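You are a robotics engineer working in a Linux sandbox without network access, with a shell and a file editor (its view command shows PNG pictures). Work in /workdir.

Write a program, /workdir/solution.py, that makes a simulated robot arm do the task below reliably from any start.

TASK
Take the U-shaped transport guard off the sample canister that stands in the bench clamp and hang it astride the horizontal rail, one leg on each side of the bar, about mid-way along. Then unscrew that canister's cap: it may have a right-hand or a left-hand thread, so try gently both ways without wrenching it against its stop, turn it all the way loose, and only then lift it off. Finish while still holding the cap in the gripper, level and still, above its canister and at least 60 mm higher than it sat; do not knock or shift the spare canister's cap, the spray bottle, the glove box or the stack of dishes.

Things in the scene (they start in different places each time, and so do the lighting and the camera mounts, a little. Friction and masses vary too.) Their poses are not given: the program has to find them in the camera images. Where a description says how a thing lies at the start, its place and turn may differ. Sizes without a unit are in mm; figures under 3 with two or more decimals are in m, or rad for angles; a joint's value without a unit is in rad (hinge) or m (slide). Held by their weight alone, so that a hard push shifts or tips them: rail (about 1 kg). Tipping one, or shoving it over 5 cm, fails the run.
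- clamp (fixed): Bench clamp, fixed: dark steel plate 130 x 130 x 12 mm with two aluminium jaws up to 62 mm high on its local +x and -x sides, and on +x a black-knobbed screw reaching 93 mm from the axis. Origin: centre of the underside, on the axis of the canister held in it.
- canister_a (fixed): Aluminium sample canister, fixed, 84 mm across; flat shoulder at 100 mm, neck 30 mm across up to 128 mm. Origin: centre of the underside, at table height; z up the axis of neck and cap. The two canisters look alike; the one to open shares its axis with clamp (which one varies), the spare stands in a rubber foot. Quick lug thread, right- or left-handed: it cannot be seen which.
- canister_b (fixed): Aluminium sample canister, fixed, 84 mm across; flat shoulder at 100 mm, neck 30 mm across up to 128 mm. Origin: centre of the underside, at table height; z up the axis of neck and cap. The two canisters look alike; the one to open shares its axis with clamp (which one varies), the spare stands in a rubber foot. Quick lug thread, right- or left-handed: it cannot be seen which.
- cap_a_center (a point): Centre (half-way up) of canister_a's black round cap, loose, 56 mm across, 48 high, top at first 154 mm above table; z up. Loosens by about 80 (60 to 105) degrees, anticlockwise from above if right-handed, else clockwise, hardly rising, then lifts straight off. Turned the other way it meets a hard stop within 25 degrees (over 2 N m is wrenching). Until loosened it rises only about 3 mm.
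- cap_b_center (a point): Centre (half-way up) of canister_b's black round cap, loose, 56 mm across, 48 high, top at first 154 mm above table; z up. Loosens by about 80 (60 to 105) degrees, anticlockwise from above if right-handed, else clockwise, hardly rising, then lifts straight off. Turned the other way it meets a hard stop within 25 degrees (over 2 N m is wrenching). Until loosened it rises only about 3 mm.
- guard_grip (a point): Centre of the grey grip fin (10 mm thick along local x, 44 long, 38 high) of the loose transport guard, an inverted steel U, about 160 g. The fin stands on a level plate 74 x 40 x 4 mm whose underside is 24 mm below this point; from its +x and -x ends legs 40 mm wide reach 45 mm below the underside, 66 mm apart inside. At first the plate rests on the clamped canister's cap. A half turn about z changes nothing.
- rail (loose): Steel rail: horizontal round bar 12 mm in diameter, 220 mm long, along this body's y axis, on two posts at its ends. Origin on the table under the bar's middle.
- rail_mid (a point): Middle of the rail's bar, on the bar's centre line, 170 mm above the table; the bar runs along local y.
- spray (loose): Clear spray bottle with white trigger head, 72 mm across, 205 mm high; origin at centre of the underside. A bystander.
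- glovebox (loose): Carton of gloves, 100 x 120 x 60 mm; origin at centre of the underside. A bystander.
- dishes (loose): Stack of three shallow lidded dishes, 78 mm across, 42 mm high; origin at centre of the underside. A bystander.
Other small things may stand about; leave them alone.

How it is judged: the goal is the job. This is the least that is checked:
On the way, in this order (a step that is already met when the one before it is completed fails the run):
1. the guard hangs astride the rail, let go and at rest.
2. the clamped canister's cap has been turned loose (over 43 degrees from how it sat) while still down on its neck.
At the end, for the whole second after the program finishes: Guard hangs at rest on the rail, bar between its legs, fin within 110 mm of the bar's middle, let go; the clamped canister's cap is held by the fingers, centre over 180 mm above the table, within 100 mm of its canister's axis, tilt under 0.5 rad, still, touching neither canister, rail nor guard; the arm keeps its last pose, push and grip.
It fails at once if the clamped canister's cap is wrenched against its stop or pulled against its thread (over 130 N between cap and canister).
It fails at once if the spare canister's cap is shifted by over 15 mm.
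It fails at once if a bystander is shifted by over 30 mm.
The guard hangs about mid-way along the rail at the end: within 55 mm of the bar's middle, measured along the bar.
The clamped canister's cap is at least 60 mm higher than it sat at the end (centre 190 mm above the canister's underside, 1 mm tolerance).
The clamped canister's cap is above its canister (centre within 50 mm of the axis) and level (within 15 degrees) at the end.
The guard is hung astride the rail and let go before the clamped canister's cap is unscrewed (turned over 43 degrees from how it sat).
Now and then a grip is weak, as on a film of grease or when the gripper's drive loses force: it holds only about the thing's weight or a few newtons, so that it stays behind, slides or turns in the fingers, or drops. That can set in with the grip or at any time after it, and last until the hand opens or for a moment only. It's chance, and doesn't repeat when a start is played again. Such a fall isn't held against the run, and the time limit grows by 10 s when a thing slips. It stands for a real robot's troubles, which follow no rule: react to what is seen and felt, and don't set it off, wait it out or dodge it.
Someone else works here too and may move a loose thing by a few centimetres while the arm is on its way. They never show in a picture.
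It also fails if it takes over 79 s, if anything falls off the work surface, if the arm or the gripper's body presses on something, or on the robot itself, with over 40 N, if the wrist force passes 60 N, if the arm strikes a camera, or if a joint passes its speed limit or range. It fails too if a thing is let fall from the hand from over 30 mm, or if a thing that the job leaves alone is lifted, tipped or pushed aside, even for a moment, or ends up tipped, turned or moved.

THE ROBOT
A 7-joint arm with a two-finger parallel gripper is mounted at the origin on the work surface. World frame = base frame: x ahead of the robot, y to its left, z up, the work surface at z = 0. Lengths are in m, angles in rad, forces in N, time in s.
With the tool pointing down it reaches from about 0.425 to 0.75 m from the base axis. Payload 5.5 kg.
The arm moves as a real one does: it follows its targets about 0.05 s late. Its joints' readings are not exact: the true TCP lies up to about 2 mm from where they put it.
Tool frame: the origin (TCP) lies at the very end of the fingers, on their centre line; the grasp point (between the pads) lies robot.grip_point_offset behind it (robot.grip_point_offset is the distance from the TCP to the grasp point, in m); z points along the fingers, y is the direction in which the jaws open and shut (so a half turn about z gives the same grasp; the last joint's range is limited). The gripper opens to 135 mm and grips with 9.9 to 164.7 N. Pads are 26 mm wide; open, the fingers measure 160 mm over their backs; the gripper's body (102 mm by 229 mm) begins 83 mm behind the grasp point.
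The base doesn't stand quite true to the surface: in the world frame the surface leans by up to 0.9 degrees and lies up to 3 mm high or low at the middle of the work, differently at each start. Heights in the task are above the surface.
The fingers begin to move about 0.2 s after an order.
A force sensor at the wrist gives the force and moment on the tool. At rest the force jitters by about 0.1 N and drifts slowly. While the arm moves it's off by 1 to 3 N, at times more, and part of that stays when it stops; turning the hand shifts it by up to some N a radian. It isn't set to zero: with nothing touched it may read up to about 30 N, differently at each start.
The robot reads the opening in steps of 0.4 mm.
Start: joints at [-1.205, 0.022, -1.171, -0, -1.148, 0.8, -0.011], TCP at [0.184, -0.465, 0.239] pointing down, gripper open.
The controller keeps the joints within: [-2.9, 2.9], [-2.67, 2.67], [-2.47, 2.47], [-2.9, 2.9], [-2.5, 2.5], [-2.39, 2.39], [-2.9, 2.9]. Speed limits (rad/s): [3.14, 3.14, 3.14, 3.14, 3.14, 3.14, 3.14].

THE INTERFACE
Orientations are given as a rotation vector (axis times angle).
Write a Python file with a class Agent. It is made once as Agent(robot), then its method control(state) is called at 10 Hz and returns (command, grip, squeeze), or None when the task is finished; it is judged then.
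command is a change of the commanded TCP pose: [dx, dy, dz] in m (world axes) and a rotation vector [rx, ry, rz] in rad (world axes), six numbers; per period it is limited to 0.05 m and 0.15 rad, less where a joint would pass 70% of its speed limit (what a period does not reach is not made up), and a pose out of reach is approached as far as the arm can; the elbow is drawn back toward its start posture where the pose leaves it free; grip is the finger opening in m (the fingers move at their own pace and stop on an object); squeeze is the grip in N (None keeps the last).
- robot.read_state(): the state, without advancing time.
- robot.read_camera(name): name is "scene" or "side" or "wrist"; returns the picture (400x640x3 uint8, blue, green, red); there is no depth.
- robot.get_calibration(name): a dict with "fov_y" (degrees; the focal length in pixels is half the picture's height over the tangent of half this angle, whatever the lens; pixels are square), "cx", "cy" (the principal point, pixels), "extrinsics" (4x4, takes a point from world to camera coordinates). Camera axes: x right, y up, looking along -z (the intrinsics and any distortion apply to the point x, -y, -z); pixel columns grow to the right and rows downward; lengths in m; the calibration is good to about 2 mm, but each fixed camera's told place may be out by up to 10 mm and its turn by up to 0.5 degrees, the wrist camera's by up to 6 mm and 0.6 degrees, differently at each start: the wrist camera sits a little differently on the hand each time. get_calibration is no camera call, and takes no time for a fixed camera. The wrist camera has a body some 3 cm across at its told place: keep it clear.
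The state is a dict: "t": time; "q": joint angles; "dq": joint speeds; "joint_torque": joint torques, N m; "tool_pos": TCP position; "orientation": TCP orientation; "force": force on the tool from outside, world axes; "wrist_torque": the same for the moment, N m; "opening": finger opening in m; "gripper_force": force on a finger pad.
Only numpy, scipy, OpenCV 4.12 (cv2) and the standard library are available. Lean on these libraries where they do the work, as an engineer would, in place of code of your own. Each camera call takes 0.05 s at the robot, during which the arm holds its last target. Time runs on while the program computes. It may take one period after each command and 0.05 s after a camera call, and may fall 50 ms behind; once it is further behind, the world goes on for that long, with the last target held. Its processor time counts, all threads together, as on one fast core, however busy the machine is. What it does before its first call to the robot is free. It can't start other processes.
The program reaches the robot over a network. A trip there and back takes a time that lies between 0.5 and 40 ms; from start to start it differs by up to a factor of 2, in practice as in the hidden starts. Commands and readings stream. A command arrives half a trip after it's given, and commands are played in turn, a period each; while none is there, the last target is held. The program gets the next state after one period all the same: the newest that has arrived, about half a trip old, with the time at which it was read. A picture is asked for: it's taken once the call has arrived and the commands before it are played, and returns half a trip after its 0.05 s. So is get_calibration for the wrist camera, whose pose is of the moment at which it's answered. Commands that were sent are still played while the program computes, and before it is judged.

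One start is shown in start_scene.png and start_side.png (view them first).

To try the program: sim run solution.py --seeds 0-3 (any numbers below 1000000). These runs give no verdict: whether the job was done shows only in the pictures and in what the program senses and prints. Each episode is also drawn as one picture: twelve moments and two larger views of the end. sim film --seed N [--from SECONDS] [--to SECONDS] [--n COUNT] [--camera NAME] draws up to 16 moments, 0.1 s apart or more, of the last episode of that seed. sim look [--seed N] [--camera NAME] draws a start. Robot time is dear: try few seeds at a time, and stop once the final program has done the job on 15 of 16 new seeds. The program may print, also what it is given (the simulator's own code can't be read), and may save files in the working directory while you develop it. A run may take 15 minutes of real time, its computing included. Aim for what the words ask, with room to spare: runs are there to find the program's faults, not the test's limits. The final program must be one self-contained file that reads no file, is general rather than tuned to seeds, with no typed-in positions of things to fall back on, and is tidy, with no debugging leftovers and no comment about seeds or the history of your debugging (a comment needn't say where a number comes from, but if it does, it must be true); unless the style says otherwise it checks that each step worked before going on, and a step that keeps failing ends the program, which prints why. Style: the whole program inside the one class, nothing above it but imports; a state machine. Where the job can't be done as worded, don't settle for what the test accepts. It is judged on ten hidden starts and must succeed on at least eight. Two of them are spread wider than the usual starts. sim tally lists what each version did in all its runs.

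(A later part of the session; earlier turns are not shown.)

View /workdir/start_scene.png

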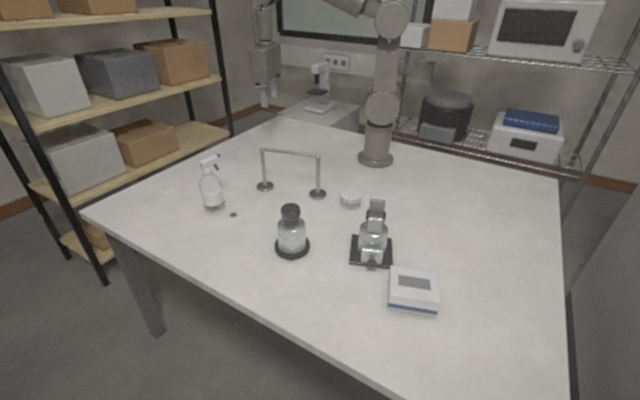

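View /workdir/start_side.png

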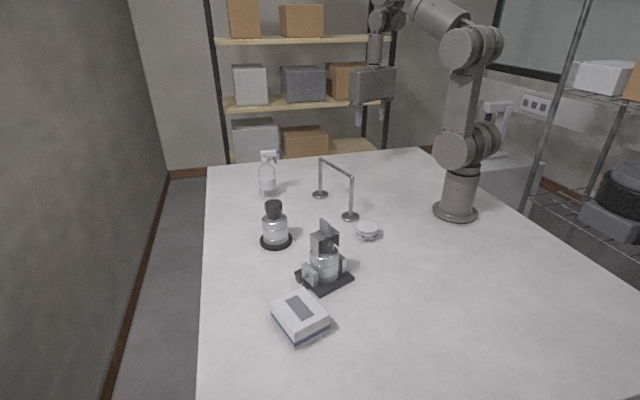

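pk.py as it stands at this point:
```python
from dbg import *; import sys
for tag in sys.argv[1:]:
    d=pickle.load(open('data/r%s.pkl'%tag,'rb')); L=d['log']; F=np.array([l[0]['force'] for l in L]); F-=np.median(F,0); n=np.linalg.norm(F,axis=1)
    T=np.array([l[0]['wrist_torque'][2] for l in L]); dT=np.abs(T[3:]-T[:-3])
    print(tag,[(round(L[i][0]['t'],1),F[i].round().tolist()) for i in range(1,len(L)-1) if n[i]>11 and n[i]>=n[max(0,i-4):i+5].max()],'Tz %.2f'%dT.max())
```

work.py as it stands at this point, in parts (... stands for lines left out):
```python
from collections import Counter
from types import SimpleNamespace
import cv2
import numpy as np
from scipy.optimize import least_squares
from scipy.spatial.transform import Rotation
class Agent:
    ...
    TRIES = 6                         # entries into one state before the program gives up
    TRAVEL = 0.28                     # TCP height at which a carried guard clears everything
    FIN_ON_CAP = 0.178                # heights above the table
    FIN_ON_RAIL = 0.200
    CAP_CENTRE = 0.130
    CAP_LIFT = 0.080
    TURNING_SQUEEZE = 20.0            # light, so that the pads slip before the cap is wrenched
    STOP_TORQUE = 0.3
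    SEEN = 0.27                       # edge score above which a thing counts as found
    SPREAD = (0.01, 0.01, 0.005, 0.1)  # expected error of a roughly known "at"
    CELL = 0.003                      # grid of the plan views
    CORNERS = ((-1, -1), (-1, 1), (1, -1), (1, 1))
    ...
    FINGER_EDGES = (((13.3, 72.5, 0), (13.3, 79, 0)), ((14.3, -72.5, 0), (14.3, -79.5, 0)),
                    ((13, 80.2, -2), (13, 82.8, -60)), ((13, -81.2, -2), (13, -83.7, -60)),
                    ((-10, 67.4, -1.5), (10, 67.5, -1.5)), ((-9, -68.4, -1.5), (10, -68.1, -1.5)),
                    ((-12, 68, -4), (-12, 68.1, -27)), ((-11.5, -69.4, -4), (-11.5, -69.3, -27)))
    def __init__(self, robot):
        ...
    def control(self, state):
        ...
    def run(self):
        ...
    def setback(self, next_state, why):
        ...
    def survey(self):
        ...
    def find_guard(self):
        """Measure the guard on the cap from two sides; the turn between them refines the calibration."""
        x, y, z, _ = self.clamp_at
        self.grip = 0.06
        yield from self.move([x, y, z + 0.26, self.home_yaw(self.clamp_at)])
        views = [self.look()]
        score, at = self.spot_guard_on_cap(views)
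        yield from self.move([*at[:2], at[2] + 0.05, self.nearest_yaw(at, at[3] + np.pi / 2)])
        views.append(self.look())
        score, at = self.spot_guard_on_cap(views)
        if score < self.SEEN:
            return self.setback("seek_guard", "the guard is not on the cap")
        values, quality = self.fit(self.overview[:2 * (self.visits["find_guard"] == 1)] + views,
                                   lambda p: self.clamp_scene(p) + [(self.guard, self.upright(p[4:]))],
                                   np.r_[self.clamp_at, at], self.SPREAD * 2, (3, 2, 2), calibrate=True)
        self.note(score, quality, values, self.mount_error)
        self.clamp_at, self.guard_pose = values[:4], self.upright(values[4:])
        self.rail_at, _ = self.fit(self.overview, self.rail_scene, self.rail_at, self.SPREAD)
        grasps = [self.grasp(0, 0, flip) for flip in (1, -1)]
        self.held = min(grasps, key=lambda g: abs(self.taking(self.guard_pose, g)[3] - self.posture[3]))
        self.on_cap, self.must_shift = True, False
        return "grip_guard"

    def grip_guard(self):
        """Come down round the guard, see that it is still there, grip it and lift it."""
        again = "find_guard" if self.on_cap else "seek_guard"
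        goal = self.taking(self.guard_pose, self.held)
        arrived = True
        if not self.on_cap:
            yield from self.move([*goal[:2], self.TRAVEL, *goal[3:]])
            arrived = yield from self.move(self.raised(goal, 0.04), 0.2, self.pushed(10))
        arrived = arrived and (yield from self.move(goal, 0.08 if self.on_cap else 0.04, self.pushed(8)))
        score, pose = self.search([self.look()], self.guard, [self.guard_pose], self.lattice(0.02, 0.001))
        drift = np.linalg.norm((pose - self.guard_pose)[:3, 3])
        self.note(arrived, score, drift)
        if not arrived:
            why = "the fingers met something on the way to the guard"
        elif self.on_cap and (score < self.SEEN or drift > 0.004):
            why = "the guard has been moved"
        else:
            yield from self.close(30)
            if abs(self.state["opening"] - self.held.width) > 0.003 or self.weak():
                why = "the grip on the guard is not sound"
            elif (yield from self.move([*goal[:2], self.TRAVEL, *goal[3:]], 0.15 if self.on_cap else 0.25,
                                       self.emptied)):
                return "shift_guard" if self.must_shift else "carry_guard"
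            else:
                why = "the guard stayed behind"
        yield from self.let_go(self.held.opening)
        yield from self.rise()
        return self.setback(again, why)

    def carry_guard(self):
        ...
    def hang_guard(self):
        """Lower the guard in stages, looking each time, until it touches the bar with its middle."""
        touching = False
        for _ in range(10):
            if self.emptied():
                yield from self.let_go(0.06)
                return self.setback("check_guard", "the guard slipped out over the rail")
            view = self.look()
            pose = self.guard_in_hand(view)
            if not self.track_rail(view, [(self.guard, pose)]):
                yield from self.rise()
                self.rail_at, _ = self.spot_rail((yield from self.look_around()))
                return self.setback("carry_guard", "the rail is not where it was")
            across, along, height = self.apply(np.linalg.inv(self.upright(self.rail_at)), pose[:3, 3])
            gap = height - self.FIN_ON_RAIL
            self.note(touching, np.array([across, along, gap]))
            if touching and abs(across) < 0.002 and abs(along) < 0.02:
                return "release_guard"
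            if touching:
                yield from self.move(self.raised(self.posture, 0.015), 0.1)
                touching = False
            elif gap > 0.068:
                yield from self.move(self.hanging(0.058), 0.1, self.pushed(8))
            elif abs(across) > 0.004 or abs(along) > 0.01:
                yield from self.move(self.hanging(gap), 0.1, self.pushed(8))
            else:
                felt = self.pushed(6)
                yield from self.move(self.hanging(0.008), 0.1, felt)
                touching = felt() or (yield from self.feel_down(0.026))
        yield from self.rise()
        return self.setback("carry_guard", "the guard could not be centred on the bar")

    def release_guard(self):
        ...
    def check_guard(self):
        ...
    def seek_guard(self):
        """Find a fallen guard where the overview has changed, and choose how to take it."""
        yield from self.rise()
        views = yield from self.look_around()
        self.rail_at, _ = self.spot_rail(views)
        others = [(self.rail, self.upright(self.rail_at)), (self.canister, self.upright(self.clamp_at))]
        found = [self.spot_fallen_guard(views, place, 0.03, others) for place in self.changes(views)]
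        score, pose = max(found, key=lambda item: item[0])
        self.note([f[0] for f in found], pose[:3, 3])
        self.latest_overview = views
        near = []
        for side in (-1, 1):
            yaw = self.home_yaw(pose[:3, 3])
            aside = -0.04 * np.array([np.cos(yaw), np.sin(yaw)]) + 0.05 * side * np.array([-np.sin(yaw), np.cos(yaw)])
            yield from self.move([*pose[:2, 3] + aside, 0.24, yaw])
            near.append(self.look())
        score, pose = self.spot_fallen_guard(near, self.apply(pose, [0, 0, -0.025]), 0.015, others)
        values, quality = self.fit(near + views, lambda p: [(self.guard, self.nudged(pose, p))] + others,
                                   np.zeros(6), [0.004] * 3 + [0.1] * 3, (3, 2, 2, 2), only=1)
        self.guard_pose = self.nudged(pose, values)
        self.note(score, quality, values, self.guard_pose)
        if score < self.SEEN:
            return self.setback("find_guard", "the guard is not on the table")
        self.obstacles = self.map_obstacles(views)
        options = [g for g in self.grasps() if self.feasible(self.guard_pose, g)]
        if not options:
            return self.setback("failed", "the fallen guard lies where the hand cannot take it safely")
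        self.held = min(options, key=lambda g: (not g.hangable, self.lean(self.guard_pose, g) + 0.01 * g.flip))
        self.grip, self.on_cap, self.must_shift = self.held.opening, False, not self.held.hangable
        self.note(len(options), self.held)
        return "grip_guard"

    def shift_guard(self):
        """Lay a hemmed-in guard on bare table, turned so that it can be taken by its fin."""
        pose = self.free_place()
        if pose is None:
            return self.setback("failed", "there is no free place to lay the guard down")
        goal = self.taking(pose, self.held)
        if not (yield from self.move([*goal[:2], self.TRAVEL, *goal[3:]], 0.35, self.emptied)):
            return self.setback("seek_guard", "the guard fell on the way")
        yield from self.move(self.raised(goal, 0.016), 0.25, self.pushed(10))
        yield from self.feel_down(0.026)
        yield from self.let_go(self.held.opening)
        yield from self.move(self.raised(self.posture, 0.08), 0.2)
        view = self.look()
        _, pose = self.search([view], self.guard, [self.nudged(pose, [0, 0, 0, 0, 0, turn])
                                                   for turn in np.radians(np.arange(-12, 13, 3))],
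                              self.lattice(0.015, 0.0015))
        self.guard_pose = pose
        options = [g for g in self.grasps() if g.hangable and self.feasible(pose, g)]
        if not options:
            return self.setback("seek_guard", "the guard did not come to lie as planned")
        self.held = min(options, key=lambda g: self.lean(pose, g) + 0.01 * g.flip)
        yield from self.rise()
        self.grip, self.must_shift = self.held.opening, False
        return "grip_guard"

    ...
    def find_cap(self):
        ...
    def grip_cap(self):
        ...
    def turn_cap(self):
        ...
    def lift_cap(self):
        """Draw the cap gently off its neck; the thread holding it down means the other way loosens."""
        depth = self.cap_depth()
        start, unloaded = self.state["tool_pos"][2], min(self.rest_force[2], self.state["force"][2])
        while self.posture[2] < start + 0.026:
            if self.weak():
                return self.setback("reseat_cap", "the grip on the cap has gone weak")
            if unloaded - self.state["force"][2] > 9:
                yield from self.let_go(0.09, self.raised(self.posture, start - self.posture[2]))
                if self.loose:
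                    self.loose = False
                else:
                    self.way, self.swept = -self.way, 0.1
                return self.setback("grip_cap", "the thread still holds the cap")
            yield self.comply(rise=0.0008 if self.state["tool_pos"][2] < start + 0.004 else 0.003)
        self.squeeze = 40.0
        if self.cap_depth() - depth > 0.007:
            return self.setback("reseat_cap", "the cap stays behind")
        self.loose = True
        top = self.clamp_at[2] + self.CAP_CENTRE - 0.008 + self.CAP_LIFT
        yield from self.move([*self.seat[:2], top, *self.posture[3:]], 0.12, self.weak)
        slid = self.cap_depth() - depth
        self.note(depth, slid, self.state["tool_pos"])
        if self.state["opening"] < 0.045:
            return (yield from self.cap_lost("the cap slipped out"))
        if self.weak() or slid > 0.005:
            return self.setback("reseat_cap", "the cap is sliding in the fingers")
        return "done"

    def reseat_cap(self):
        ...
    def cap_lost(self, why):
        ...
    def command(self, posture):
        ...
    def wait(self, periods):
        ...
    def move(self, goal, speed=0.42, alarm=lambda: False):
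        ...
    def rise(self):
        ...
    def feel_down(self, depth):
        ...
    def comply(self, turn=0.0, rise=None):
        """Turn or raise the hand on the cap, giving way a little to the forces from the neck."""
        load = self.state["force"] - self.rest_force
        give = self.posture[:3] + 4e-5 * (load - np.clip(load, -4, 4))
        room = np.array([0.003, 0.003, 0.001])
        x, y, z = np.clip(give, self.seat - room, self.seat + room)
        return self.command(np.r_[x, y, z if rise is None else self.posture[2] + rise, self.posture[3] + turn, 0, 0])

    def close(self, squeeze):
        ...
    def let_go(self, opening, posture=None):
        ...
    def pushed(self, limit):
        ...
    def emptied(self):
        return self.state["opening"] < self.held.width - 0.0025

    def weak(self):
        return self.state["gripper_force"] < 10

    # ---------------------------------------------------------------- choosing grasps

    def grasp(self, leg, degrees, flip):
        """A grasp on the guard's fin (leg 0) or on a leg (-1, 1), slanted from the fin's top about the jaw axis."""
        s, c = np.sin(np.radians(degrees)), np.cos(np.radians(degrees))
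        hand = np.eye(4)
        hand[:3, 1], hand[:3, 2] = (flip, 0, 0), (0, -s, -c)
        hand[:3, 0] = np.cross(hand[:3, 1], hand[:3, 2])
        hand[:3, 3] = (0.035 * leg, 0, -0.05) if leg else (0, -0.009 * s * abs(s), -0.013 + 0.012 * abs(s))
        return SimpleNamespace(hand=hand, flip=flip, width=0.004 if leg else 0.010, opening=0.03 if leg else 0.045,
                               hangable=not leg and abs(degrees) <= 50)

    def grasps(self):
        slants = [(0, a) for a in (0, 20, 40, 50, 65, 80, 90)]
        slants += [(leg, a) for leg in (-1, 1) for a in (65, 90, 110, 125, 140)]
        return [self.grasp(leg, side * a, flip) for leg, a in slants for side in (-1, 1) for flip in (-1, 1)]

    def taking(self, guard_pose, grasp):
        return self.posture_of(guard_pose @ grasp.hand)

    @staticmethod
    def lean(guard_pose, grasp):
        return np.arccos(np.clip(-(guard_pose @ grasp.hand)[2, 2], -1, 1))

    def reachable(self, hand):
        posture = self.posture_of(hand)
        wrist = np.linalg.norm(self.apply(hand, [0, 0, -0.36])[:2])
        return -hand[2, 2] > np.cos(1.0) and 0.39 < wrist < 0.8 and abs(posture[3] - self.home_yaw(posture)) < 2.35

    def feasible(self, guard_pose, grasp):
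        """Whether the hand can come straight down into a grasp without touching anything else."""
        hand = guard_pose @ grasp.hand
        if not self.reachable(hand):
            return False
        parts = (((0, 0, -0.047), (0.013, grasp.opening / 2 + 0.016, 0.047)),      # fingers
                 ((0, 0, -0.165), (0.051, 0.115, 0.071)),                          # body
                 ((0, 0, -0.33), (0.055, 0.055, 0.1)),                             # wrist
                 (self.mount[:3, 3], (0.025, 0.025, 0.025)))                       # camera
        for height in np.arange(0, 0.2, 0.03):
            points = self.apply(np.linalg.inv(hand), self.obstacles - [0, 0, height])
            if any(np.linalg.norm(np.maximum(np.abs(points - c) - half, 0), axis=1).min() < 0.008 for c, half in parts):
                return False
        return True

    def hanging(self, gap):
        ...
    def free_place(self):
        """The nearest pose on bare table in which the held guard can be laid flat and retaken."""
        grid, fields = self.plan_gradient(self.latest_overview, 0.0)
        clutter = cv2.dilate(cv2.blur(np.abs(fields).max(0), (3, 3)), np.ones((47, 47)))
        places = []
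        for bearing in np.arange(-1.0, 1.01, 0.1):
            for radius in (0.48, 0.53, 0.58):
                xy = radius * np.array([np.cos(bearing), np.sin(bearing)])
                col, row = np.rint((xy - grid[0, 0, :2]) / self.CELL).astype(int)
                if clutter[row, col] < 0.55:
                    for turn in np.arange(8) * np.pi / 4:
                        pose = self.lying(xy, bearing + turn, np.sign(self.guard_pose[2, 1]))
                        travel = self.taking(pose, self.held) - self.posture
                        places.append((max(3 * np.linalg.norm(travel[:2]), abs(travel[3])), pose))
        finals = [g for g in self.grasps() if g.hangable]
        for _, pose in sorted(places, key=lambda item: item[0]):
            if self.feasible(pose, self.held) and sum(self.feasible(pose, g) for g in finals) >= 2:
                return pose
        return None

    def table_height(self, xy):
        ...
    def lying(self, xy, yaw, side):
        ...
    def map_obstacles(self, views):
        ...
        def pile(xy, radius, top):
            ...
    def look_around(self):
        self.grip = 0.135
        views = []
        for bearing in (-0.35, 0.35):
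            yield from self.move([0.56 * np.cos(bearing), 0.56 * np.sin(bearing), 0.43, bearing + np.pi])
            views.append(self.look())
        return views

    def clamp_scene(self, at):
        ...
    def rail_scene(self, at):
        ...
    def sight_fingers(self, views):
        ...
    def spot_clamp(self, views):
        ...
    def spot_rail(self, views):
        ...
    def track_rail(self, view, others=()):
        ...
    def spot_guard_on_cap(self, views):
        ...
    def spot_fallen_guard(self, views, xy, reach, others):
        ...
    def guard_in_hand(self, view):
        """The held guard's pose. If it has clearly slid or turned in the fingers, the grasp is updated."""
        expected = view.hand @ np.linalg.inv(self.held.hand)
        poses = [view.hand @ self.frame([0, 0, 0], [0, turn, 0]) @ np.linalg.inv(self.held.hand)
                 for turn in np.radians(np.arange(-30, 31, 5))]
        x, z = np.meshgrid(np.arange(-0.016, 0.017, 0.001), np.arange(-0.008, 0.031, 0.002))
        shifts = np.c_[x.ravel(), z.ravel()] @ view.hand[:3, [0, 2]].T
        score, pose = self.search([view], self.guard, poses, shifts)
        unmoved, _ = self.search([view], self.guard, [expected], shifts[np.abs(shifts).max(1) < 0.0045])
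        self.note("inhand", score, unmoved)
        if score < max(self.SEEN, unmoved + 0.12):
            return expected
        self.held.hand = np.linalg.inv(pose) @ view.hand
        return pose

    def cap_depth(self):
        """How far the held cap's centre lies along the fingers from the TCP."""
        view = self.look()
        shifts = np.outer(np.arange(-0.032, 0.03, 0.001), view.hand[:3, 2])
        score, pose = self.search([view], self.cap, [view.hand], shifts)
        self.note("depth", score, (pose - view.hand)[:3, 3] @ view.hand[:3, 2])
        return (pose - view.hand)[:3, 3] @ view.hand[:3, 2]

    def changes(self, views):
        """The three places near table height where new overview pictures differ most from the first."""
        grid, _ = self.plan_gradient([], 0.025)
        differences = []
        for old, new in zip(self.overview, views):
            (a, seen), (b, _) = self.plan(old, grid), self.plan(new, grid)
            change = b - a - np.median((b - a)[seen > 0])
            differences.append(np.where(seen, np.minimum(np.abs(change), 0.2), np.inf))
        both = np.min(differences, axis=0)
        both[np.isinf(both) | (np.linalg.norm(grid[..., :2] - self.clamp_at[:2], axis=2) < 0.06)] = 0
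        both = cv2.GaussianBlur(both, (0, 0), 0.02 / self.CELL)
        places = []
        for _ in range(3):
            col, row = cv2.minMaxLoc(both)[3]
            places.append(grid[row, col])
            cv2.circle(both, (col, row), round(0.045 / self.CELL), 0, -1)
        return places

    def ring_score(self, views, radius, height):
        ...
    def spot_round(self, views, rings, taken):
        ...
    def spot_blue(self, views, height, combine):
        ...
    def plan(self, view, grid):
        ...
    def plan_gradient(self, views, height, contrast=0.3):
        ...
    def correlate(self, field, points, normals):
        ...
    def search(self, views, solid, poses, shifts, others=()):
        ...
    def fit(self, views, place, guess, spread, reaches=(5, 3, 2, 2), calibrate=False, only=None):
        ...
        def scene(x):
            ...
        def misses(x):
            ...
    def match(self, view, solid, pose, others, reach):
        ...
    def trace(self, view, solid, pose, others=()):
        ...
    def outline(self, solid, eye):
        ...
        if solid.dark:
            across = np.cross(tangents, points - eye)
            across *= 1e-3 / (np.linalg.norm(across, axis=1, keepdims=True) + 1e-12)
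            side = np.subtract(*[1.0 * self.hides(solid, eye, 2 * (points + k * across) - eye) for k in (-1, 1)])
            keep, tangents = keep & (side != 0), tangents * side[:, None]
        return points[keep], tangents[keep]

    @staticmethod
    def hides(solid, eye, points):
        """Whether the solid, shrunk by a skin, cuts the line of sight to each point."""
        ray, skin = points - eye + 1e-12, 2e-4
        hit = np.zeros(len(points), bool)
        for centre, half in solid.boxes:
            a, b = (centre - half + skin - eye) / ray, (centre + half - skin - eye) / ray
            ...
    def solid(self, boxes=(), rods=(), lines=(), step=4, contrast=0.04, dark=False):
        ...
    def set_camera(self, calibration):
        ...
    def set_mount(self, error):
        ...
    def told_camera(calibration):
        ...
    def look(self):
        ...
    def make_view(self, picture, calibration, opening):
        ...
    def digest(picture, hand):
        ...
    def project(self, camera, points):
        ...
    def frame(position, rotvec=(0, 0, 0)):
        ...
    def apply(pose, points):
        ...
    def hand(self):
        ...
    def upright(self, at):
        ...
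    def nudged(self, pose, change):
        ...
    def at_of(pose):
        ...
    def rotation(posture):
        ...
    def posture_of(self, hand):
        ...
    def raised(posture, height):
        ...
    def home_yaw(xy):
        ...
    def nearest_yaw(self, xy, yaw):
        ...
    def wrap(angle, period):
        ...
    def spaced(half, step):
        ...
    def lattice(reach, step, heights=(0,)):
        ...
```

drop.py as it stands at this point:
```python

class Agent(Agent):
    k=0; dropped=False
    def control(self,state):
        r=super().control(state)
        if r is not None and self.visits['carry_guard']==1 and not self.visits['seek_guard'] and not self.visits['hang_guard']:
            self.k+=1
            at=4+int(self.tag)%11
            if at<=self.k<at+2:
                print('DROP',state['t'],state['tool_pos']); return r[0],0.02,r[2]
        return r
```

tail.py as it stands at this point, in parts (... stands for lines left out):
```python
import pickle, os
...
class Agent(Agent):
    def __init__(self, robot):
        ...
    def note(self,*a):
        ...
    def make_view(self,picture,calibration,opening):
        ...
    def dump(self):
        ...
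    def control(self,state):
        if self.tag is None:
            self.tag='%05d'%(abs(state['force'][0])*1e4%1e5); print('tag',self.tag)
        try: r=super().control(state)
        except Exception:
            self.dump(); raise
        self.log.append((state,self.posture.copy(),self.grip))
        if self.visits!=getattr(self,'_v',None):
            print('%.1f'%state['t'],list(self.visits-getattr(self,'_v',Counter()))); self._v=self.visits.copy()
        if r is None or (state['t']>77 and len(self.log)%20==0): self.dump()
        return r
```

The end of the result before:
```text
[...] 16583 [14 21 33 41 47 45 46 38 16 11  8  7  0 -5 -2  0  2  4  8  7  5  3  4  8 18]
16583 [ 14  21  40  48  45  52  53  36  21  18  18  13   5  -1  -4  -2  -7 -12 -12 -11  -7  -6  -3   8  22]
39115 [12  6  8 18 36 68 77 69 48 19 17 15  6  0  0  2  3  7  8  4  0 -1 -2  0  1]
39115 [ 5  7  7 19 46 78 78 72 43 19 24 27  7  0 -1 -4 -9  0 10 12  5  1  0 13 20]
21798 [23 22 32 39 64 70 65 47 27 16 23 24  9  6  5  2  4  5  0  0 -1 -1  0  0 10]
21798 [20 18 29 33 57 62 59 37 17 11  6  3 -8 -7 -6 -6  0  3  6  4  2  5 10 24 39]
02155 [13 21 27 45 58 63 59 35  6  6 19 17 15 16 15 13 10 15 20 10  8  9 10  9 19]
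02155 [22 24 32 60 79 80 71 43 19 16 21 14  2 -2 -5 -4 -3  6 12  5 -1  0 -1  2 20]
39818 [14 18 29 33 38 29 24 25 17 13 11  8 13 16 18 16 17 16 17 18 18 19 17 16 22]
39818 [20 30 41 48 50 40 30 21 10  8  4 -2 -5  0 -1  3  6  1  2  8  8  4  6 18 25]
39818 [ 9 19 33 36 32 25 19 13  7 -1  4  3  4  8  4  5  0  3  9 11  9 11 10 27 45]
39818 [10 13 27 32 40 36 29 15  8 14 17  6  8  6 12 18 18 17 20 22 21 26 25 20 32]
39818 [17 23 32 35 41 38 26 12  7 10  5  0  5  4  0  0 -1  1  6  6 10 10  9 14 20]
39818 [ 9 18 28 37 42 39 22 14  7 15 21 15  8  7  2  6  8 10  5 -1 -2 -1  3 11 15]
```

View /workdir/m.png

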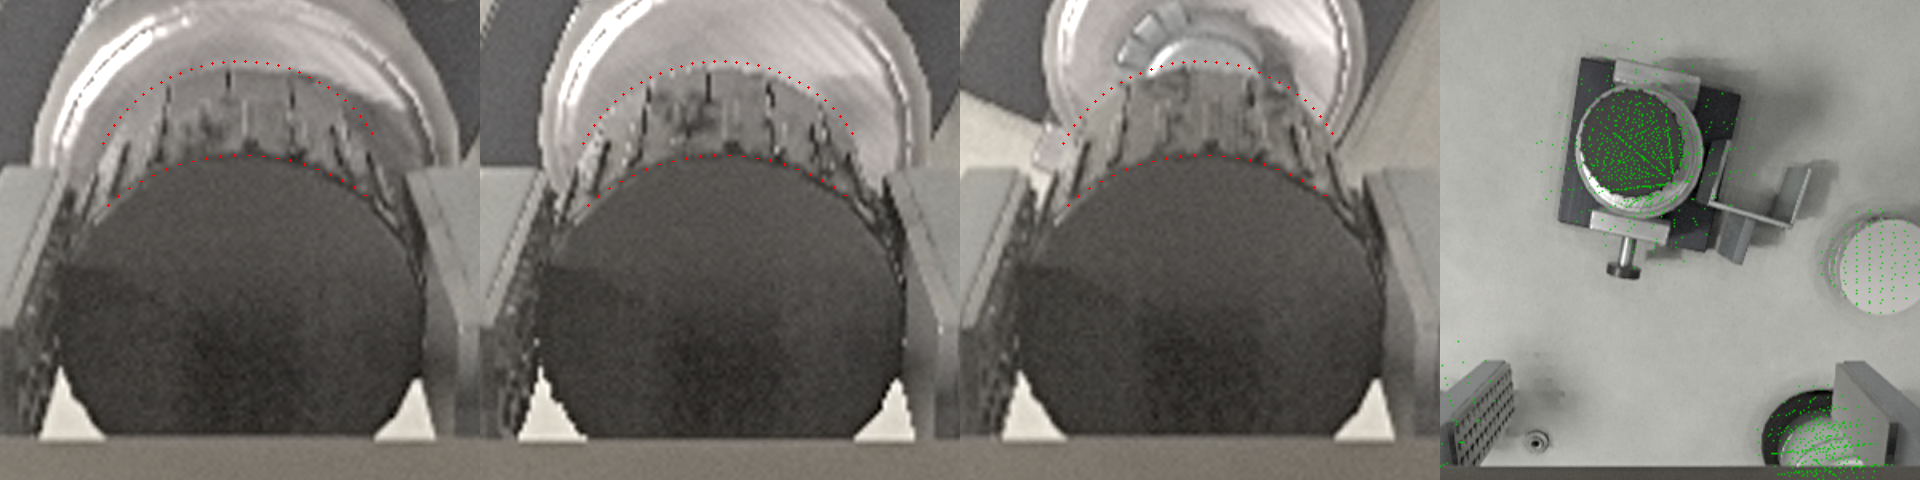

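```bash
cd /workdir; python3 - <<'E'
s=open('work.py').read()
def rep(a,b):
    global s
    assert s.count(a)==1,(a,s.count(a)); s=s.replace(a,b)
rep("""        self.grip = 0.135
        views = []""","        views = []")
rep("""        yield from self.rise()
        views = yield from self.look_around()
""","""        yield from self.rise()
        self.grip = 0.135
        views = yield from self.look_around()
""")
rep("""self.state["opening"] < self.held.width - 0.0025""","""self.state["opening"] < self.held.width - 0.0028""")
a=s.index("    def grasp(self");b=s.index("    def taking")
s=s[:a]+'''    @staticmethod
    def grasp(point, jaws, back, width, on_fin=False):
        """A grasp in the guard's frame: the TCP, the jaws' axis, the direction towards the wrist, what is gripped.

        The guard can be hung from it if the hand then leans little and its camera sees the bar.
        """
        hand = np.eye(4)
        hand[:3] = np.c_[np.cross(back, jaws), jaws, np.negative(back), point]
        return SimpleNamespace(hand=hand, planned=hand, width=width, opening=width + (0.035 if on_fin else 0.025),
                               hangable=on_fin and back[2] > 0.6 and hand[2, 0] < 0.1)

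    def fin_grasp(self, slant, flip):
        s = np.sin(slant)
        return self.grasp((0, -0.009 * s * abs(s), -0.013 + 0.012 * abs(s)), (flip, 0, 0), (0, s, np.cos(slant)),
                          0.010, on_fin=True)

    def grasps(self):
        """Grasps on the fin, on either leg, and across from the fin's top to the plate's underside."""
        found = []
        for side, flip in self.CORNERS:
            found += [self.fin_grasp(side * a, flip) for a in np.radians([0, 20, 40, 50, 65, 80, 90])]
            found += [self.grasp((x, 0, -0.05), (flip, 0, 0), (0, side * np.sin(a), np.cos(a)), 0.004)
                      for x in (-0.035, 0.035) for a in np.radians([65, 90, 110, 125, 140])]
            found += [self.grasp((0, 0, -0.0025), (0, 0, flip), (np.sin(a), side * np.cos(a), 0), 0.043)
                      for a in np.radians([-25, 0, 25])]
        return found

    def best_grasp(self, pose):
        """The feasible grasp that leans least, preferring one to hang the guard from; None if there is none."""
        def cost(grasp):
            hand = pose @ grasp.hand
            return not grasp.hangable, hand[2, 2] + 0.01 * abs(self.posture_of(hand)[3] - self.posture[3])

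        return next((g for g in sorted(self.grasps(), key=cost) if self.feasible(pose, g)), None)

'''+s[b:]
a=s.index("    @staticmethod\n    def lean");b=s.index("    def reachable")
s=s[:a]+s[b:]
rep("self.grasp(0, 0, flip)","self.fin_grasp(0.0, flip)")
rep("""        options = [g for g in self.grasps() if self.feasible(self.guard_pose, g)]
        if not options:
""","""        self.held = self.best_grasp(self.guard_pose)
        if self.held is None:
""")
rep("""        self.held = min(options, key=lambda g: (not g.hangable, self.lean(self.guard_pose, g) + 0.01 * g.flip))
        self.grip, self.on_cap, self.must_shift = self.held.opening, False, not self.held.hangable
        self.note(len(options), self.held)
""","""        self.on_cap = False
        self.note(self.held.width, self.held.hangable, self.taking(self.guard_pose, self.held))
""")
rep("""        _, pose = self.search([view], self.guard, [self.nudged(pose, [0, 0, 0, 0, 0, turn])
                                                   for turn in np.radians(np.arange(-12, 13, 3))],
                              self.lattice(0.015, 0.0015))
        self.guard_pose = pose
        options = [g for g in self.grasps() if g.hangable and self.feasible(pose, g)]
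        if not options:
            return self.setback("seek_guard", "the guard did not come to lie as planned")
        self.held = min(options, key=lambda g: self.lean(pose, g) + 0.01 * g.flip)
        yield from self.rise()
        self.grip, self.must_shift = self.held.opening, False
""","""        poses = [self.nudged(pose, [0, 0, 0, 0, 0, turn]) for turn in np.radians(np.arange(-12, 13, 3))]
        score, self.guard_pose = self.search([view], self.guard, poses, self.lattice(0.015, 0.001))
        self.held = self.best_grasp(self.guard_pose)
        self.note(score, self.guard_pose[:3, 3] - pose[:3, 3])
        if score < self.SEEN or self.held is None:
            return self.setback("seek_guard", "the guard did not come to lie as planned")
        yield from self.rise()
""")
rep("self.on_cap, self.must_shift = True, False","self.on_cap = True")
rep("""return "shift_guard" if self.must_shift else "carry_guard\"""","""return "carry_guard" if self.held.hangable else "shift_guard\"""")
rep("""        if not self.on_cap:
            yield from self.move([*goal""","""        if not self.on_cap:
            self.grip = self.held.opening
            yield from self.move([*goal""")
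rep("""sum(self.feasible(pose, g) for g in finals) >= 2""","""any(self.feasible(pose, g, margin=0.03) for g in finals)""")
rep("def feasible(self, guard_pose, grasp):","def feasible(self, guard_pose, grasp, margin=0.0):")
rep("if not self.reachable(hand):\n            return False","if not self.reachable(hand, margin):\n            return False")
rep("def reachable(self, hand):","def reachable(self, hand, margin=0.0):")
rep("""        return -hand[2, 2] > np.cos(1.0) and 0.39 < wrist < 0.8 and abs(posture[3] - self.home_yaw(posture)) < 2.35
""","""        twist = abs(posture[3] - self.home_yaw(posture))
        return -hand[2, 2] > np.cos(1.0) and 0.39 + margin < wrist < 0.8 - margin and twist < 2.3 - 8 * margin
""")
rep("""            if any(np.linalg.norm(np.maximum(np.abs(points - c) - half, 0), axis=1).min() < 0.008 for c, half in parts):
""","""            gaps = [np.linalg.norm(np.maximum(np.abs(points - c) - half, 0), axis=1).min() for c, half in parts]
            if min(gaps) < 0.008 + margin:
""")
rep("""        poses = [view.hand @ self.frame([0, 0, 0], [0, turn, 0]) @ np.linalg.inv(self.held.hand)
                 for turn in np.radians(np.arange(-30, 31, 5))]
""","""        poses = [view.hand @ self.frame([0, 0, 0], [0, turn, 0]) @ np.linalg.inv(self.held.planned)
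                 for turn in np.radians(np.arange(-30, 31, 5))]
        poses = [pose for pose in poses if -pose[:3, 2] @ view.hand[:3, 2] > np.cos(1.0)]
""")
a=s.index("    def cap_depth");b=s.index("    def changes")
s=s[:a]+'''    def cap_in_hand(self):
        """The score of the held cap, and how far its centre lies along the fingers from the TCP."""
        view = self.look()
        shifts = np.outer(np.arange(-0.022, 0.0201, 0.001), view.hand[:3, 2])
        score, pose = self.search([view], self.cap, [view.hand], shifts)
        self.note("depth", score, (pose - view.hand)[:3, 3] @ view.hand[:3, 2])
        return score, (pose - view.hand)[:3, 3] @ view.hand[:3, 2]

    def cap_slid(self, before):
        score, depth = self.cap_in_hand()
        return before[0] > self.SEEN and (depth - before[1] > 0.007 or score < 0.45 * before[0])

'''+s[b:]
rep("depth = self.cap_depth()\n","before = self.cap_in_hand()\n")
rep("if self.cap_depth() - depth > 0.007:","if self.cap_slid(before):")
rep("""        slid = self.cap_depth() - depth
        self.note(depth, slid, self.state["tool_pos"])
""","""        slid = self.cap_slid(before)
""")
rep("or slid > 0.005:","or slid:")
rep("""        room = np.array([0.003, 0.003, 0.001])
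        x, y, z = np.clip(give, self.seat - room, self.seat + room)
""","""        x, y, z = np.clip(give, self.seat + [-0.003, -0.003, 0.001], self.seat + [0.003, 0.003, 0.0025])
""")
open('work.py','w').write(s)
s=open('tail.py').read()
s=s.replace("self._v=self.visits.copy()","self._v=self.visits.copy()\n            if self.trouble!='none': self.dump()")
open('tail.py','w').write(s)
E
cat work.py tail.py > dev.py; cat dev.py drop.py > dev2.py; sim run dev2.py --seeds 10-13 | grep -vE "depth|^     \["
```

```text
seed 10: ran (71.62 s, 4.62 s of it while the program computed)
  peaks (forces smoothed over 0.04 s; joint_speed as a share of its limit): {'wrist_N': 20.16, 'joint_speed': 0.58}
  printed:
    tag 26983
    0.0 ['survey']
       4.0 0.7479 0.5585 0.5153 [0.4908 0.2353 0.0016 1.2245] [ 0.5872 -0.1545  0.0002  0.2053]
    4.0 ['find_guard']
       7.0 0.4948 0.5125 [ 0.4909  0.2342  0.0013  1.2227  0.4923  0.2365  0.1784 -0.6605] [ 0.7886 -1.2418 -1.0251 -0.39   -0.2012  1.2473]
    7.0 ['grip_guard']
       9.0 True 0.5244 0.0
    11.2 ['carry_guard']
    DROP 11.5083 [0.5008 0.223  0.2798]
    DROP 11.6083 [0.5088 0.2097 0.2792]
    12.1 s: the guard fell on the way -> seek_guard
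    12.1 ['seek_guard']
       16.0 [np.float64(0.5431511679001396), np.float64(0.22641891135474346), np.float64(0.2274874811120418)] [0.5153 0.0992 0.0221]
       19.5 0.5346 0.4484 [ 0.0001 -0.0004 -0.0019  0.0308  0.0148 -0.0148] [[-0.8177  0.0146 -0.5755  0.5139]
       19.5 obst [0.671 0.094] [0.377 0.037]
       19.5 0.01 False [ 0.5143  0.0982  0.0162  2.1844 -0.0337 -0.0059]
    19.5 ['grip_guard']
       25.4 True 0.5669 0.002
    27.9 ['shift_guard']
       33.8 0.6169 [0.001 0.    0.   ]
    35.2 ['grip_guard']
       42.8 True 0.516 0.0014
    45.3 ['carry_guard']
       48.4 inhand 0.6641 0.6442
       48.4 rail 0.6404
       48.4 False [ 0.0001 -0.0008  0.0806]
    48.4 ['hang_guard']
       49.2 inhand 0.6458 0.6188
       49.2 rail 0.5937
       49.2 False [-0.0007 -0.0073  0.0577]
       51.6 inhand 0.6531 0.6106
       51.6 rail 0.5369
       51.6 True [ 0.0005  0.0138 -0.0019]
    51.6 ['release_guard']
    53.2 ['check_guard']
       54.0 rail 0.6387
       54.0 0.431 [ 0.    -0.008  0.2  ] 0.0
    54.0 ['find_cap']
       57.7 0.7018 0.3602 [ 0.0005 -0.0004  0.1301]
    57.7 ['grip_cap']
    59.7 ['turn_cap']
       60.7 stop 1 12.6051
    61.1 ['turn_cap']
       67.3 stop -1 131.15
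    67.7 ['lift_cap']
    70.2 s: done; the guard hangs on the rail and the cap is held up
seed 11: ran (72.64 s, 4.51 s of it while the program computed)
  peaks (forces smoothed over 0.04 s; joint_speed as a share of its limit): {'wrist_N': 18.67, 'joint_speed': 0.45}
  printed:
    tag 60549
    0.0 ['survey']
       4.0 0.8139 0.5895 0.409 [ 0.4616  0.2479 -0.0011  1.1073] [ 0.4308 -0.1963 -0.0005 -0.213 ]
    4.0 ['find_guard']
       6.7 0.364 0.5368 [ 0.4626  0.2458 -0.0053  1.1052  0.4608  0.242   0.1713 -0.7263] [-0.4028 -1.6182 -0.9302 -0.344  -1.7006  0.0272]
    6.7 ['grip_guard']
       8.7 True 0.5728 0.001
    11.0 ['carry_guard']
    DROP 11.7833 [0.4936 0.111  0.2751]
    DROP 11.8833 [0.4965 0.0801 0.274 ]
    12.4 s: the guard fell on the way -> seek_guard
    12.4 ['seek_guard']
       16.2 [np.float64(0.41530529018993023), np.float64(0.2996750219929891), np.float64(0.3482591075940032)] [ 0.4208 -0.0818  0.0237]
       20.1 0.5116 0.4983 [ 0.0012 -0.0005  0.0029 -0.0836 -0.0301  0.0142] [[ 0.9183 -0.0307 -0.3947  0.419 ]
       20.1 obst [0.704 0.031] [ 0.35  -0.059]
       20.1 0.004 False [ 0.4709 -0.0532  0.0256  4.283  -0.4129  0.0666]
    20.1 ['grip_guard']
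       26.2 True 0.6306 0.0014
    28.6 ['shift_guard']
       35.6 0.6099 [ 0.    -0.002  0.   ]
    37.0 ['grip_guard']
       44.4 True 0.5734 0.0014
    46.9 ['carry_guard']
       49.6 inhand 0.6577 0.6378
       49.6 rail 0.7124
       49.6 False [ 0.0015 -0.0013  0.0781]
    49.6 ['hang_guard']
       50.4 inhand 0.6721 0.6721
       50.4 rail 0.7542
       50.4 False [-0.0007  0.0027  0.0589]
       52.7 inhand 0.657 0.657
       52.7 rail 0.5755
       52.7 True [-0.0002 -0.0008 -0.001 ]
    52.7 ['release_guard']
    54.4 ['check_guard']
       55.1 rail 0.579
       55.1 0.5871 [-0.    -0.002  0.2  ] 0.0
    55.1 ['find_cap']
       59.2 0.7079 0.4135 [-0.0023  0.0004  0.1298]
    59.2 ['grip_cap']
    61.2 ['turn_cap']
       62.0 stop 1 10.0841
    62.4 ['turn_cap']
       68.6 stop -1 131.15
    69.0 ['lift_cap']
    71.3 s: done; the guard hangs on the rail and the cap is held up
seed 12: ran (70.36 s, 4.5 s of it while the program computed)
  peaks (forces smoothed over 0.04 s; joint_speed as a share of its limit): {'wrist_N': 10.58, 'joint_speed': 0.42}
  printed:
    tag 34095
    0.0 ['survey']
       4.0 0.9111 0.6248 0.4542 [ 0.4286 -0.1201 -0.0001  1.2463] [ 0.4766  0.3173 -0.001  -0.2243]
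    4.0 ['find_guard']
       8.8 0.4991 0.5417 [ 0.4282 -0.1188 -0.0013  1.2535  0.425  -0.1209  0.1779 -0.1267] [-0.4456 -0.3511  0.9469 -0.2408  0.9287  0.3702]
    8.8 ['grip_guard']
       10.7 True 0.6497 0.0
    12.9 ['carry_guard']
    DROP 13.7667 [ 0.4542 -0.0683  0.2774]
    DROP 13.8667 [ 0.4605 -0.0555  0.2768]
    14.4 s: the guard fell on the way -> seek_guard
    14.4 ['seek_guard']
       17.4 [np.float64(0.513589465551292), np.float64(0.2195051041460905), np.float64(0.2071137774454813)] [ 0.4947 -0.0505  0.0196]
       21.1 0.5769 0.4876 [ 0.0007  0.0012 -0.0006 -0.0488  0.0221  0.0323] [[ 0.4712  0.0213  0.8818  0.4938]
       21.1 obst [0.701 0.013] [0.533 0.067]
       21.1 0.043 False [ 0.4916 -0.0511  0.024   4.2189 -0.4897  0.005 ]
    21.1 ['grip_guard']
       27.2 True 0.689 0.0014
    29.6 ['shift_guard']
       35.7 0.5229 [-0.005  0.002  0.   ]
    37.1 ['grip_guard']
       42.8 True 0.5069 0.0022
    45.3 ['carry_guard']
       49.6 inhand 0.6563 0.6563
       49.6 rail 0.7956
       49.6 False [ 0.0004 -0.      0.0784]
    49.6 ['hang_guard']
       50.4 inhand 0.6653 0.6653
       50.4 rail 0.8211
       50.4 False [-0.0015  0.0007  0.0579]
       52.8 inhand 0.6459 0.6459
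       52.8 rail 0.5539
       52.8 True [ 0.0002  0.0035 -0.003 ]
    52.8 ['release_guard']
    54.4 ['check_guard']
       55.2 rail 0.6097
       55.2 0.5116 [ 0.    -0.008  0.2  ] 0.0
    55.2 ['find_cap']
       58.8 0.7196 0.4616 [-0.0025  0.0014  0.1298]
    58.8 ['grip_cap']
    60.8 ['turn_cap']
       66.2 stop 1 115.3364
    66.6 ['lift_cap']
    69.0 s: done; the guard hangs on the rail and the cap is held up
seed 13: ran (54.0 s, 4.66 s of it while the program computed)
  peaks (forces smoothed over 0.04 s; joint_speed as a share of its limit): {'wrist_N': 22.85, 'joint_speed': 0.4}; upsets: ['rail was moved 32 mm at 32.6 s']
  printed:
    tag 21411
    0.0 ['survey']
       4.0 0.9167 0.6328 0.4788 [ 0.4365 -0.2095  0.0017  1.3372] [ 0.5198  0.3454  0.0035 -0.2848]
    4.0 ['find_guard']
       8.9 0.4582 0.5552 [ 0.437  -0.2093 -0.0007  1.3359  0.4393 -0.2149  0.1759 -0.1766] [-1.1245 -0.99    0.5816 -1.2368 -0.2057  0.1871]
    8.9 ['grip_guard']
       11.0 True 0.5415 0.0
    13.1 ['carry_guard']
    DROP 13.9417 [ 0.4759 -0.1625  0.2786]
    DROP 14.0417 [ 0.485  -0.1481  0.2783]
    14.5 s: the guard fell on the way -> seek_guard
    14.5 ['seek_guard']
       17.3 [np.float64(0.4653810700133428), np.float64(0.227177626670684), np.float64(0.33998370424095337)] [0.5258 0.0148 0.0206]
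       20.9 0.5438 0.4484 [ 0.0003  0.0002  0.0002  0.0086  0.0111 -0.0108] [[-0.9179  0.011  -0.3968  0.5276]
       20.9 obst [ 0.722 -0.137] [0.377 0.019]
       20.9 0.01 True [ 0.529   0.0116  0.0155  5.126  -0.6858 -0.0087]
    20.9 ['grip_guard']
       27.9 True 0.5649 0.0028
    30.4 ['carry_guard']
       33.2 inhand 0.6898 0.5826
       33.2 rail 0.6747
       33.2 False [0.0064 0.0361 0.0783]
    33.2 ['hang_guard']
       34.3 inhand 0.6805 0.5994
       34.3 rail 0.7441
       34.3 False [ 0.0013 -0.0078  0.0586]
       36.1 inhand 0.6817 0.5651
       36.1 rail 0.5855
       36.1 True [0.0002 0.0021 0.0036]
    36.1 ['release_guard']
    37.8 ['check_guard']
       38.5 rail 0.7994
       38.5 0.6416 [0.     0.0025 0.2   ] 0.0
    38.5 ['find_cap']
       42.2 0.676 0.3542 [-0.0002 -0.0004  0.1297]
    42.2 ['grip_cap']
    44.1 ['turn_cap']
       49.9 stop 1 119.1179
    50.2 ['lift_cap']
    52.6 s: done; the guard hangs on the rail and the cap is held up
seed 10 drawn, picture: /workdir/pics/film_42_10.png
seed 11 drawn, picture: /workdir/pics/film_42_11.png
seed 12 drawn, picture: /workdir/pics/film_42_12.png
seed 13 drawn, picture: /workdir/pics/film_42_13.png
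4 run
```

View /workdir/pics/film_42_11.png

```bash
cd /workdir; python3 pk.py 26983 60549 34095 21411
cat > drop2.py <<'E'

class Agent(Agent):
    k=0
    def control(self,state):
        r=super().control(state)
        if r is not None and self.visits['lift_cap']==1 and self.loose and self.k<2 and state['tool_pos'][2]>self.seat[2]+0.035+0.04*(int(self.tag)%4)/3:
            self.k+=1; print('DROP',state['t'],state['tool_pos']); return r[0],0.066,r[2]
        return r
E
cat dev.py drop2.py > dev3.py; sim run dev3.py --seeds 17-20 | grep -vE "inhand|rail 0|False|^     \["
```

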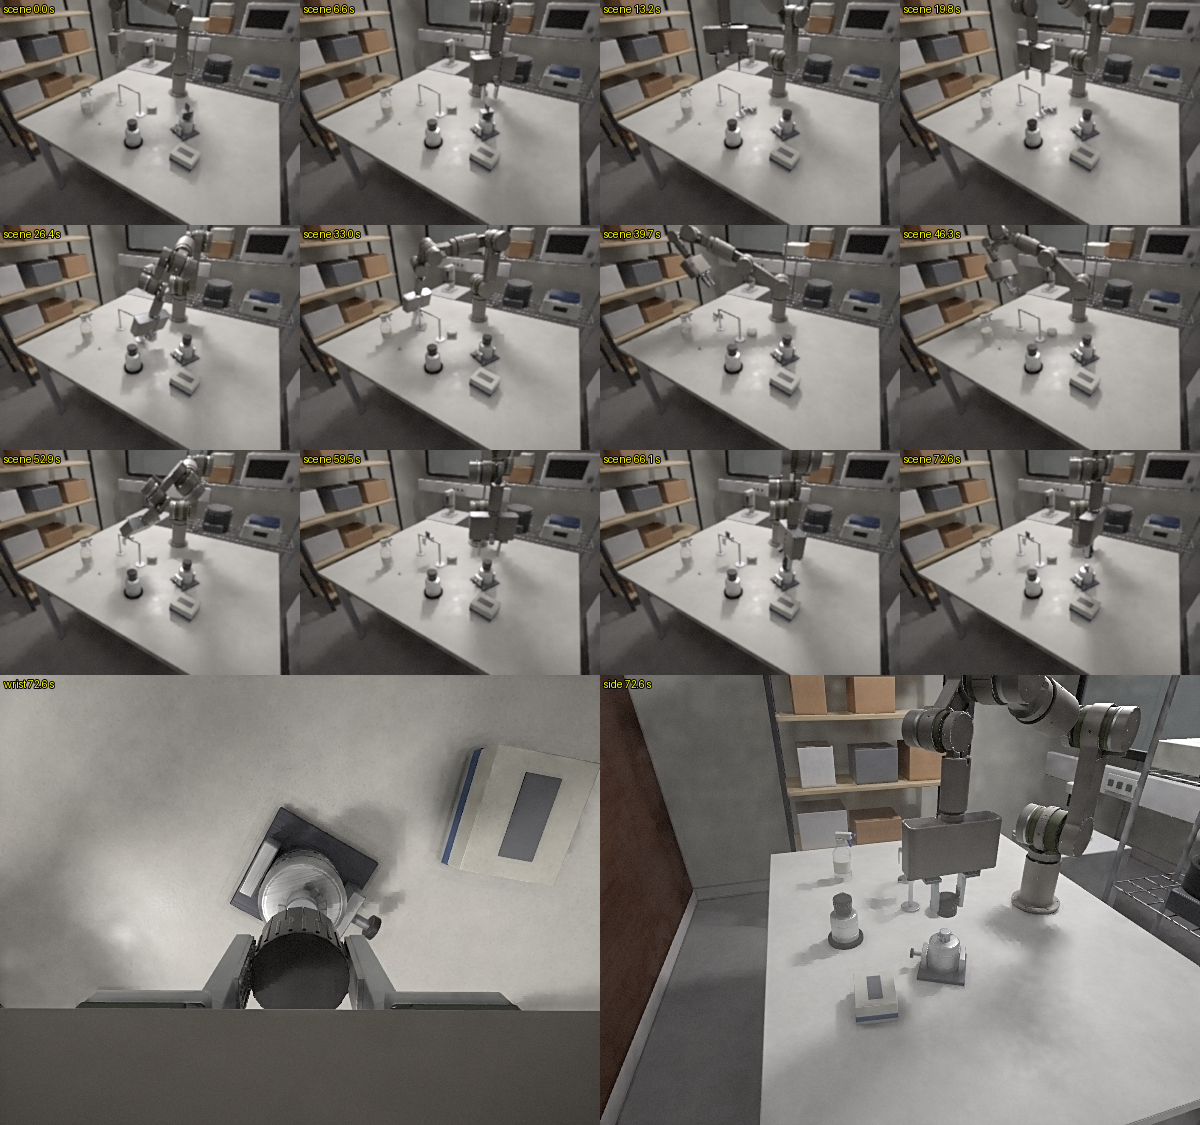

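```text
26983 [(32.7, [-5.0, -2.0, 21.0]), (51.9, [1.0, -2.0, 13.0]), (60.6, [-4.0, 6.0, -9.0]), (62.1, [-6.0, 1.0, -13.0]), (63.4, [-9.0, 8.0, -8.0])] Tz 0.75
60549 [(9.4, [-0.0, 0.0, 13.0]), (53.1, [1.0, 2.0, 14.0]), (61.7, [-0.0, 0.0, 15.0]), (63.2, [-0.0, -0.0, 15.0]), (66.3, [-0.0, 2.0, 16.0]), (67.2, [0.0, 1.0, 19.0]), (68.1, [2.0, 4.0, 15.0]), (68.9, [-1.0, -1.0, 17.0])] Tz 0.68
34095 [] Tz 0.50
21411 [(49.2, [1.0, 1.0, 13.0]), (49.9, [3.0, 3.0, 22.0])] Tz 0.50
seed 17: stopped at 45.27 s: the force at the wrist passed 60 N (45.27 s, 2.69 s of it while the program computed)
  peaks (forces smoothed over 0.04 s; joint_speed as a share of its limit): {'wrist_N': 63.26, 'joint_speed': 0.43}
  printed:
    tag 00350
    0.0 ['survey']
       4.0 0.9103 0.6132 0.5299 [0.541  0.2493 0.0024 1.4497] [ 0.4924 -0.2092 -0.0014  0.0666]
    4.0 ['find_guard']
       8.0 0.4471 0.5501 [0.5408 0.2486 0.0028 1.4434 0.5401 0.2515 0.1803 0.4539] [ 0.0218 -0.0166  1.0847 -0.4664 -0.7074 -0.6224]
    8.0 ['grip_guard']
       10.1 True 0.5943 0.0
    12.6 s: the guard stayed behind -> find_guard
    12.6 ['find_guard']
       16.7 0.4547 0.6304 [0.541  0.2489 0.0013 1.4415 0.5411 0.2524 0.1788 0.4488] [-0.0184 -0.0912  1.1002 -0.7558 -0.5093 -0.4363]
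    16.7 ['grip_guard']
       18.7 True 0.6059 0.001
    20.9 ['carry_guard']
    23.3 ['hang_guard']
       26.4 True [ 0.0001 -0.0016 -0.0033]
    26.4 ['release_guard']
    28.0 ['check_guard']
       28.8 0.5676 [-0.    -0.005  0.2  ] 0.0
    28.8 ['find_cap']
       32.3 0.779 0.4453 [ 0.0004 -0.0015  0.1296]
    32.3 ['grip_cap']
    34.3 ['turn_cap']
       40.1 stop 1 120.3784
       40.5 depth 0.5683 -0.01
    40.5 ['lift_cap']
       41.8 depth 0.7043 -0.01
    DROP 42.4083 [0.5417 0.247  0.1886]
    DROP 42.5083 [0.542  0.2471 0.1991]
       42.7 depth 0.6029 0.02
    42.7 s: the cap is sliding in the fingers -> reseat_cap
    42.7 ['reseat_cap']
seed 18: ran (74.11 s, 2.17 s of it while the program computed)
  peaks (forces smoothed over 0.04 s; joint_speed as a share of its limit): {'wrist_N': 42.22, 'joint_speed': 0.42}; upsets: ['rail was moved 35 mm at 17.2 s']
  printed:
    tag 43092
    0.0 ['survey']
       4.0 0.7955 0.6082 0.4014 [ 0.5208 -0.2303  0.0004  1.1547] [0.6031 0.3265 0.0009 0.055 ]
    4.0 ['find_guard']
       8.6 0.4872 0.532 [ 0.521  -0.2288 -0.0012  1.1561  0.5191 -0.2292  0.1766  0.0416] [-0.7968 -1.6732  0.6717 -0.2708  0.6856 -0.1581]
    8.6 ['grip_guard']
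       10.6 True 0.5819 0.0
    12.8 ['carry_guard']
    15.8 ['hang_guard']
       18.7 True [-0.0112 -0.0332  0.0001]
       21.8 True [0.0014 0.0007 0.0002]
    21.8 ['release_guard']
    23.4 ['check_guard']
       24.1 0.4437 [0.0006 0.001  0.1999] 5.0
    24.1 ['find_cap']
       27.9 0.6726 0.3866 [-0.0029 -0.0007  0.1298]
    27.9 ['grip_cap']
    29.9 ['turn_cap']
       31.1 stop 1 15.1261
    31.5 ['turn_cap']
       37.7 stop -1 131.15
       38.1 depth 0.5112 -0.005
    38.1 ['lift_cap']
       39.7 depth 0.6194 -0.007
    DROP 39.9417 [ 0.5185 -0.2295  0.1572]
    DROP 40.0417 [ 0.5185 -0.2295  0.1655]
       40.2 depth 0.5128 -0.018
    40.2 s: the cap is sliding in the fingers -> reseat_cap
    40.2 ['reseat_cap']
    44.3 s: the cap is not down on its neck -> find_cap
    44.3 ['find_cap']
       47.4 0.3165 0.0551 [-0.0056  0.0062  0.142 ]
    47.4 ['grip_cap']
    51.4 s: the fingers missed the cap -> find_cap
    51.4 ['find_cap']
       52.6 0.2734 0.0486 [-0.0044  0.0061  0.136 ]
    52.6 ['grip_cap']
    56.8 s: the fingers missed the cap -> find_cap
    56.8 ['find_cap']
       58.0 0.2846 0.0436 [-0.0042  0.0062  0.136 ]
    58.0 ['grip_cap']
    62.1 s: the fingers missed the cap -> find_cap
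    62.1 ['find_cap']
       63.3 0.2782 0.0769 [-0.0071  0.0034  0.139 ]
    63.3 ['grip_cap']
    67.4 s: the fingers missed the cap -> find_cap
    67.4 ['find_cap']
       68.6 0.2806 0.0527 [-0.0052  0.0063  0.136 ]
    68.6 ['grip_cap']
    72.8 s: the fingers missed the cap -> find_cap
    72.8 s: find_cap keeps failing (the fingers missed the cap) -> failed
    72.8 ['find_cap']
seed 19: ran (46.89 s, 1.96 s of it while the program computed)
  peaks (forces smoothed over 0.04 s; joint_speed as a share of its limit): {'wrist_N': 53.93, 'joint_speed': 0.42}
  printed:
    tag 33750
    0.0 ['survey']
       4.0 0.9113 0.631 0.494 [ 0.4836 -0.1324  0.0014  1.1355] [0.5391 0.3453 0.0056 0.0261]
    4.0 ['find_guard']
       7.9 0.474 0.5523 [ 0.4846 -0.1326 -0.0014  1.1321  0.4838 -0.1319  0.1764 -0.9075] [ 0.3244 -1.1123 -0.1777 -1.1918  0.2432 -0.4456]
    7.9 ['grip_guard']
       9.9 True 0.5807 0.0
    12.0 ['carry_guard']
    14.6 ['hang_guard']
       17.7 True [ 0.0007 -0.0012 -0.0026]
    17.7 ['release_guard']
    19.3 ['check_guard']
       20.1 0.4389 [-0.     -0.0095  0.2   ] 0.0
    20.1 ['find_cap']
       23.4 0.6912 0.3691 [-0.002  -0.0001  0.1295]
    23.4 ['grip_cap']
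    25.5 ['turn_cap']
       26.1 stop 1 7.563
    26.5 ['turn_cap']
       32.6 stop -1 129.8895
       33.0 depth 0.7066 -0.011
    33.0 ['lift_cap']
       34.5 depth 0.7854 -0.011
    DROP 35.125 [ 0.4833 -0.1325  0.1866]
    DROP 35.225 [ 0.4831 -0.1324  0.1955]
       35.4 depth 0.4976 0.011
    35.4 s: the cap is sliding in the fingers -> reseat_cap
    35.4 ['reseat_cap']
    37.7 s: the cap is not down on its neck -> find_cap
    37.7 ['find_cap']
       40.9 0.6999 0.3466 [-0.0028  0.0006  0.1296]
    40.9 ['grip_cap']
       43.0 depth 0.7247 -0.01
    43.0 ['lift_cap']
       44.5 depth 0.6964 -0.008
       45.5 depth 0.6346 -0.011
    45.5 s: done; the guard hangs on the rail and the cap is held up
seed 20: ran (38.27 s, 2.07 s of it while the program computed)
  peaks (forces smoothed over 0.04 s; joint_speed as a share of its limit): {'wrist_N': 7.85, 'joint_speed': 0.4}; upsets: ['rail was moved 26 mm at 15.4 s']
  printed:
    tag 86163
    0.0 ['survey']
       4.0 0.869 0.5856 0.4939 [ 0.4548 -0.3538 -0.0011  0.022 ] [ 0.4451  0.2123 -0.0004  0.2961]
    4.0 ['find_guard']
       9.0 0.4778 0.5017 [ 0.454  -0.3511  0.0035  0.02    0.4544 -0.3555  0.1806 -0.121 ] [-0.5379 -0.5145  0.4327  0.5251  0.6912  1.1259]
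    9.0 ['grip_guard']
       11.0 True 0.5439 0.0
    13.1 ['carry_guard']
    16.1 ['hang_guard']
       19.6 True [ 0.0002 -0.0003 -0.0051]
    19.6 ['release_guard']
    21.1 ['check_guard']
       21.9 0.4006 [-0.      0.0025  0.2   ] 0.0
    21.9 ['find_cap']
       25.9 0.7752 0.3711 [-0.0015  0.0014  0.1295]
    25.9 ['grip_cap']
    27.9 ['turn_cap']
       34.0 stop 1 124.16
       34.4 depth 0.6279 -0.009
    34.4 ['lift_cap']
       35.9 depth 0.5515 -0.01
    DROP 36.6833 [ 0.4519 -0.3514  0.2054]
    DROP 36.7833 [ 0.452  -0.3511  0.2071]
       36.9 depth 0.4502 -0.01
    36.9 s: done; the guard hangs on the rail and the cap is held up
seed 17 drawn, picture: /workdir/pics/film_46_17.png
seed 18 drawn, picture: /workdir/pics/film_46_18.png
seed 19 drawn, picture: /workdir/pics/film_46_19.png
seed 20 drawn, picture: /workdir/pics/film_46_20.png
4 run
```

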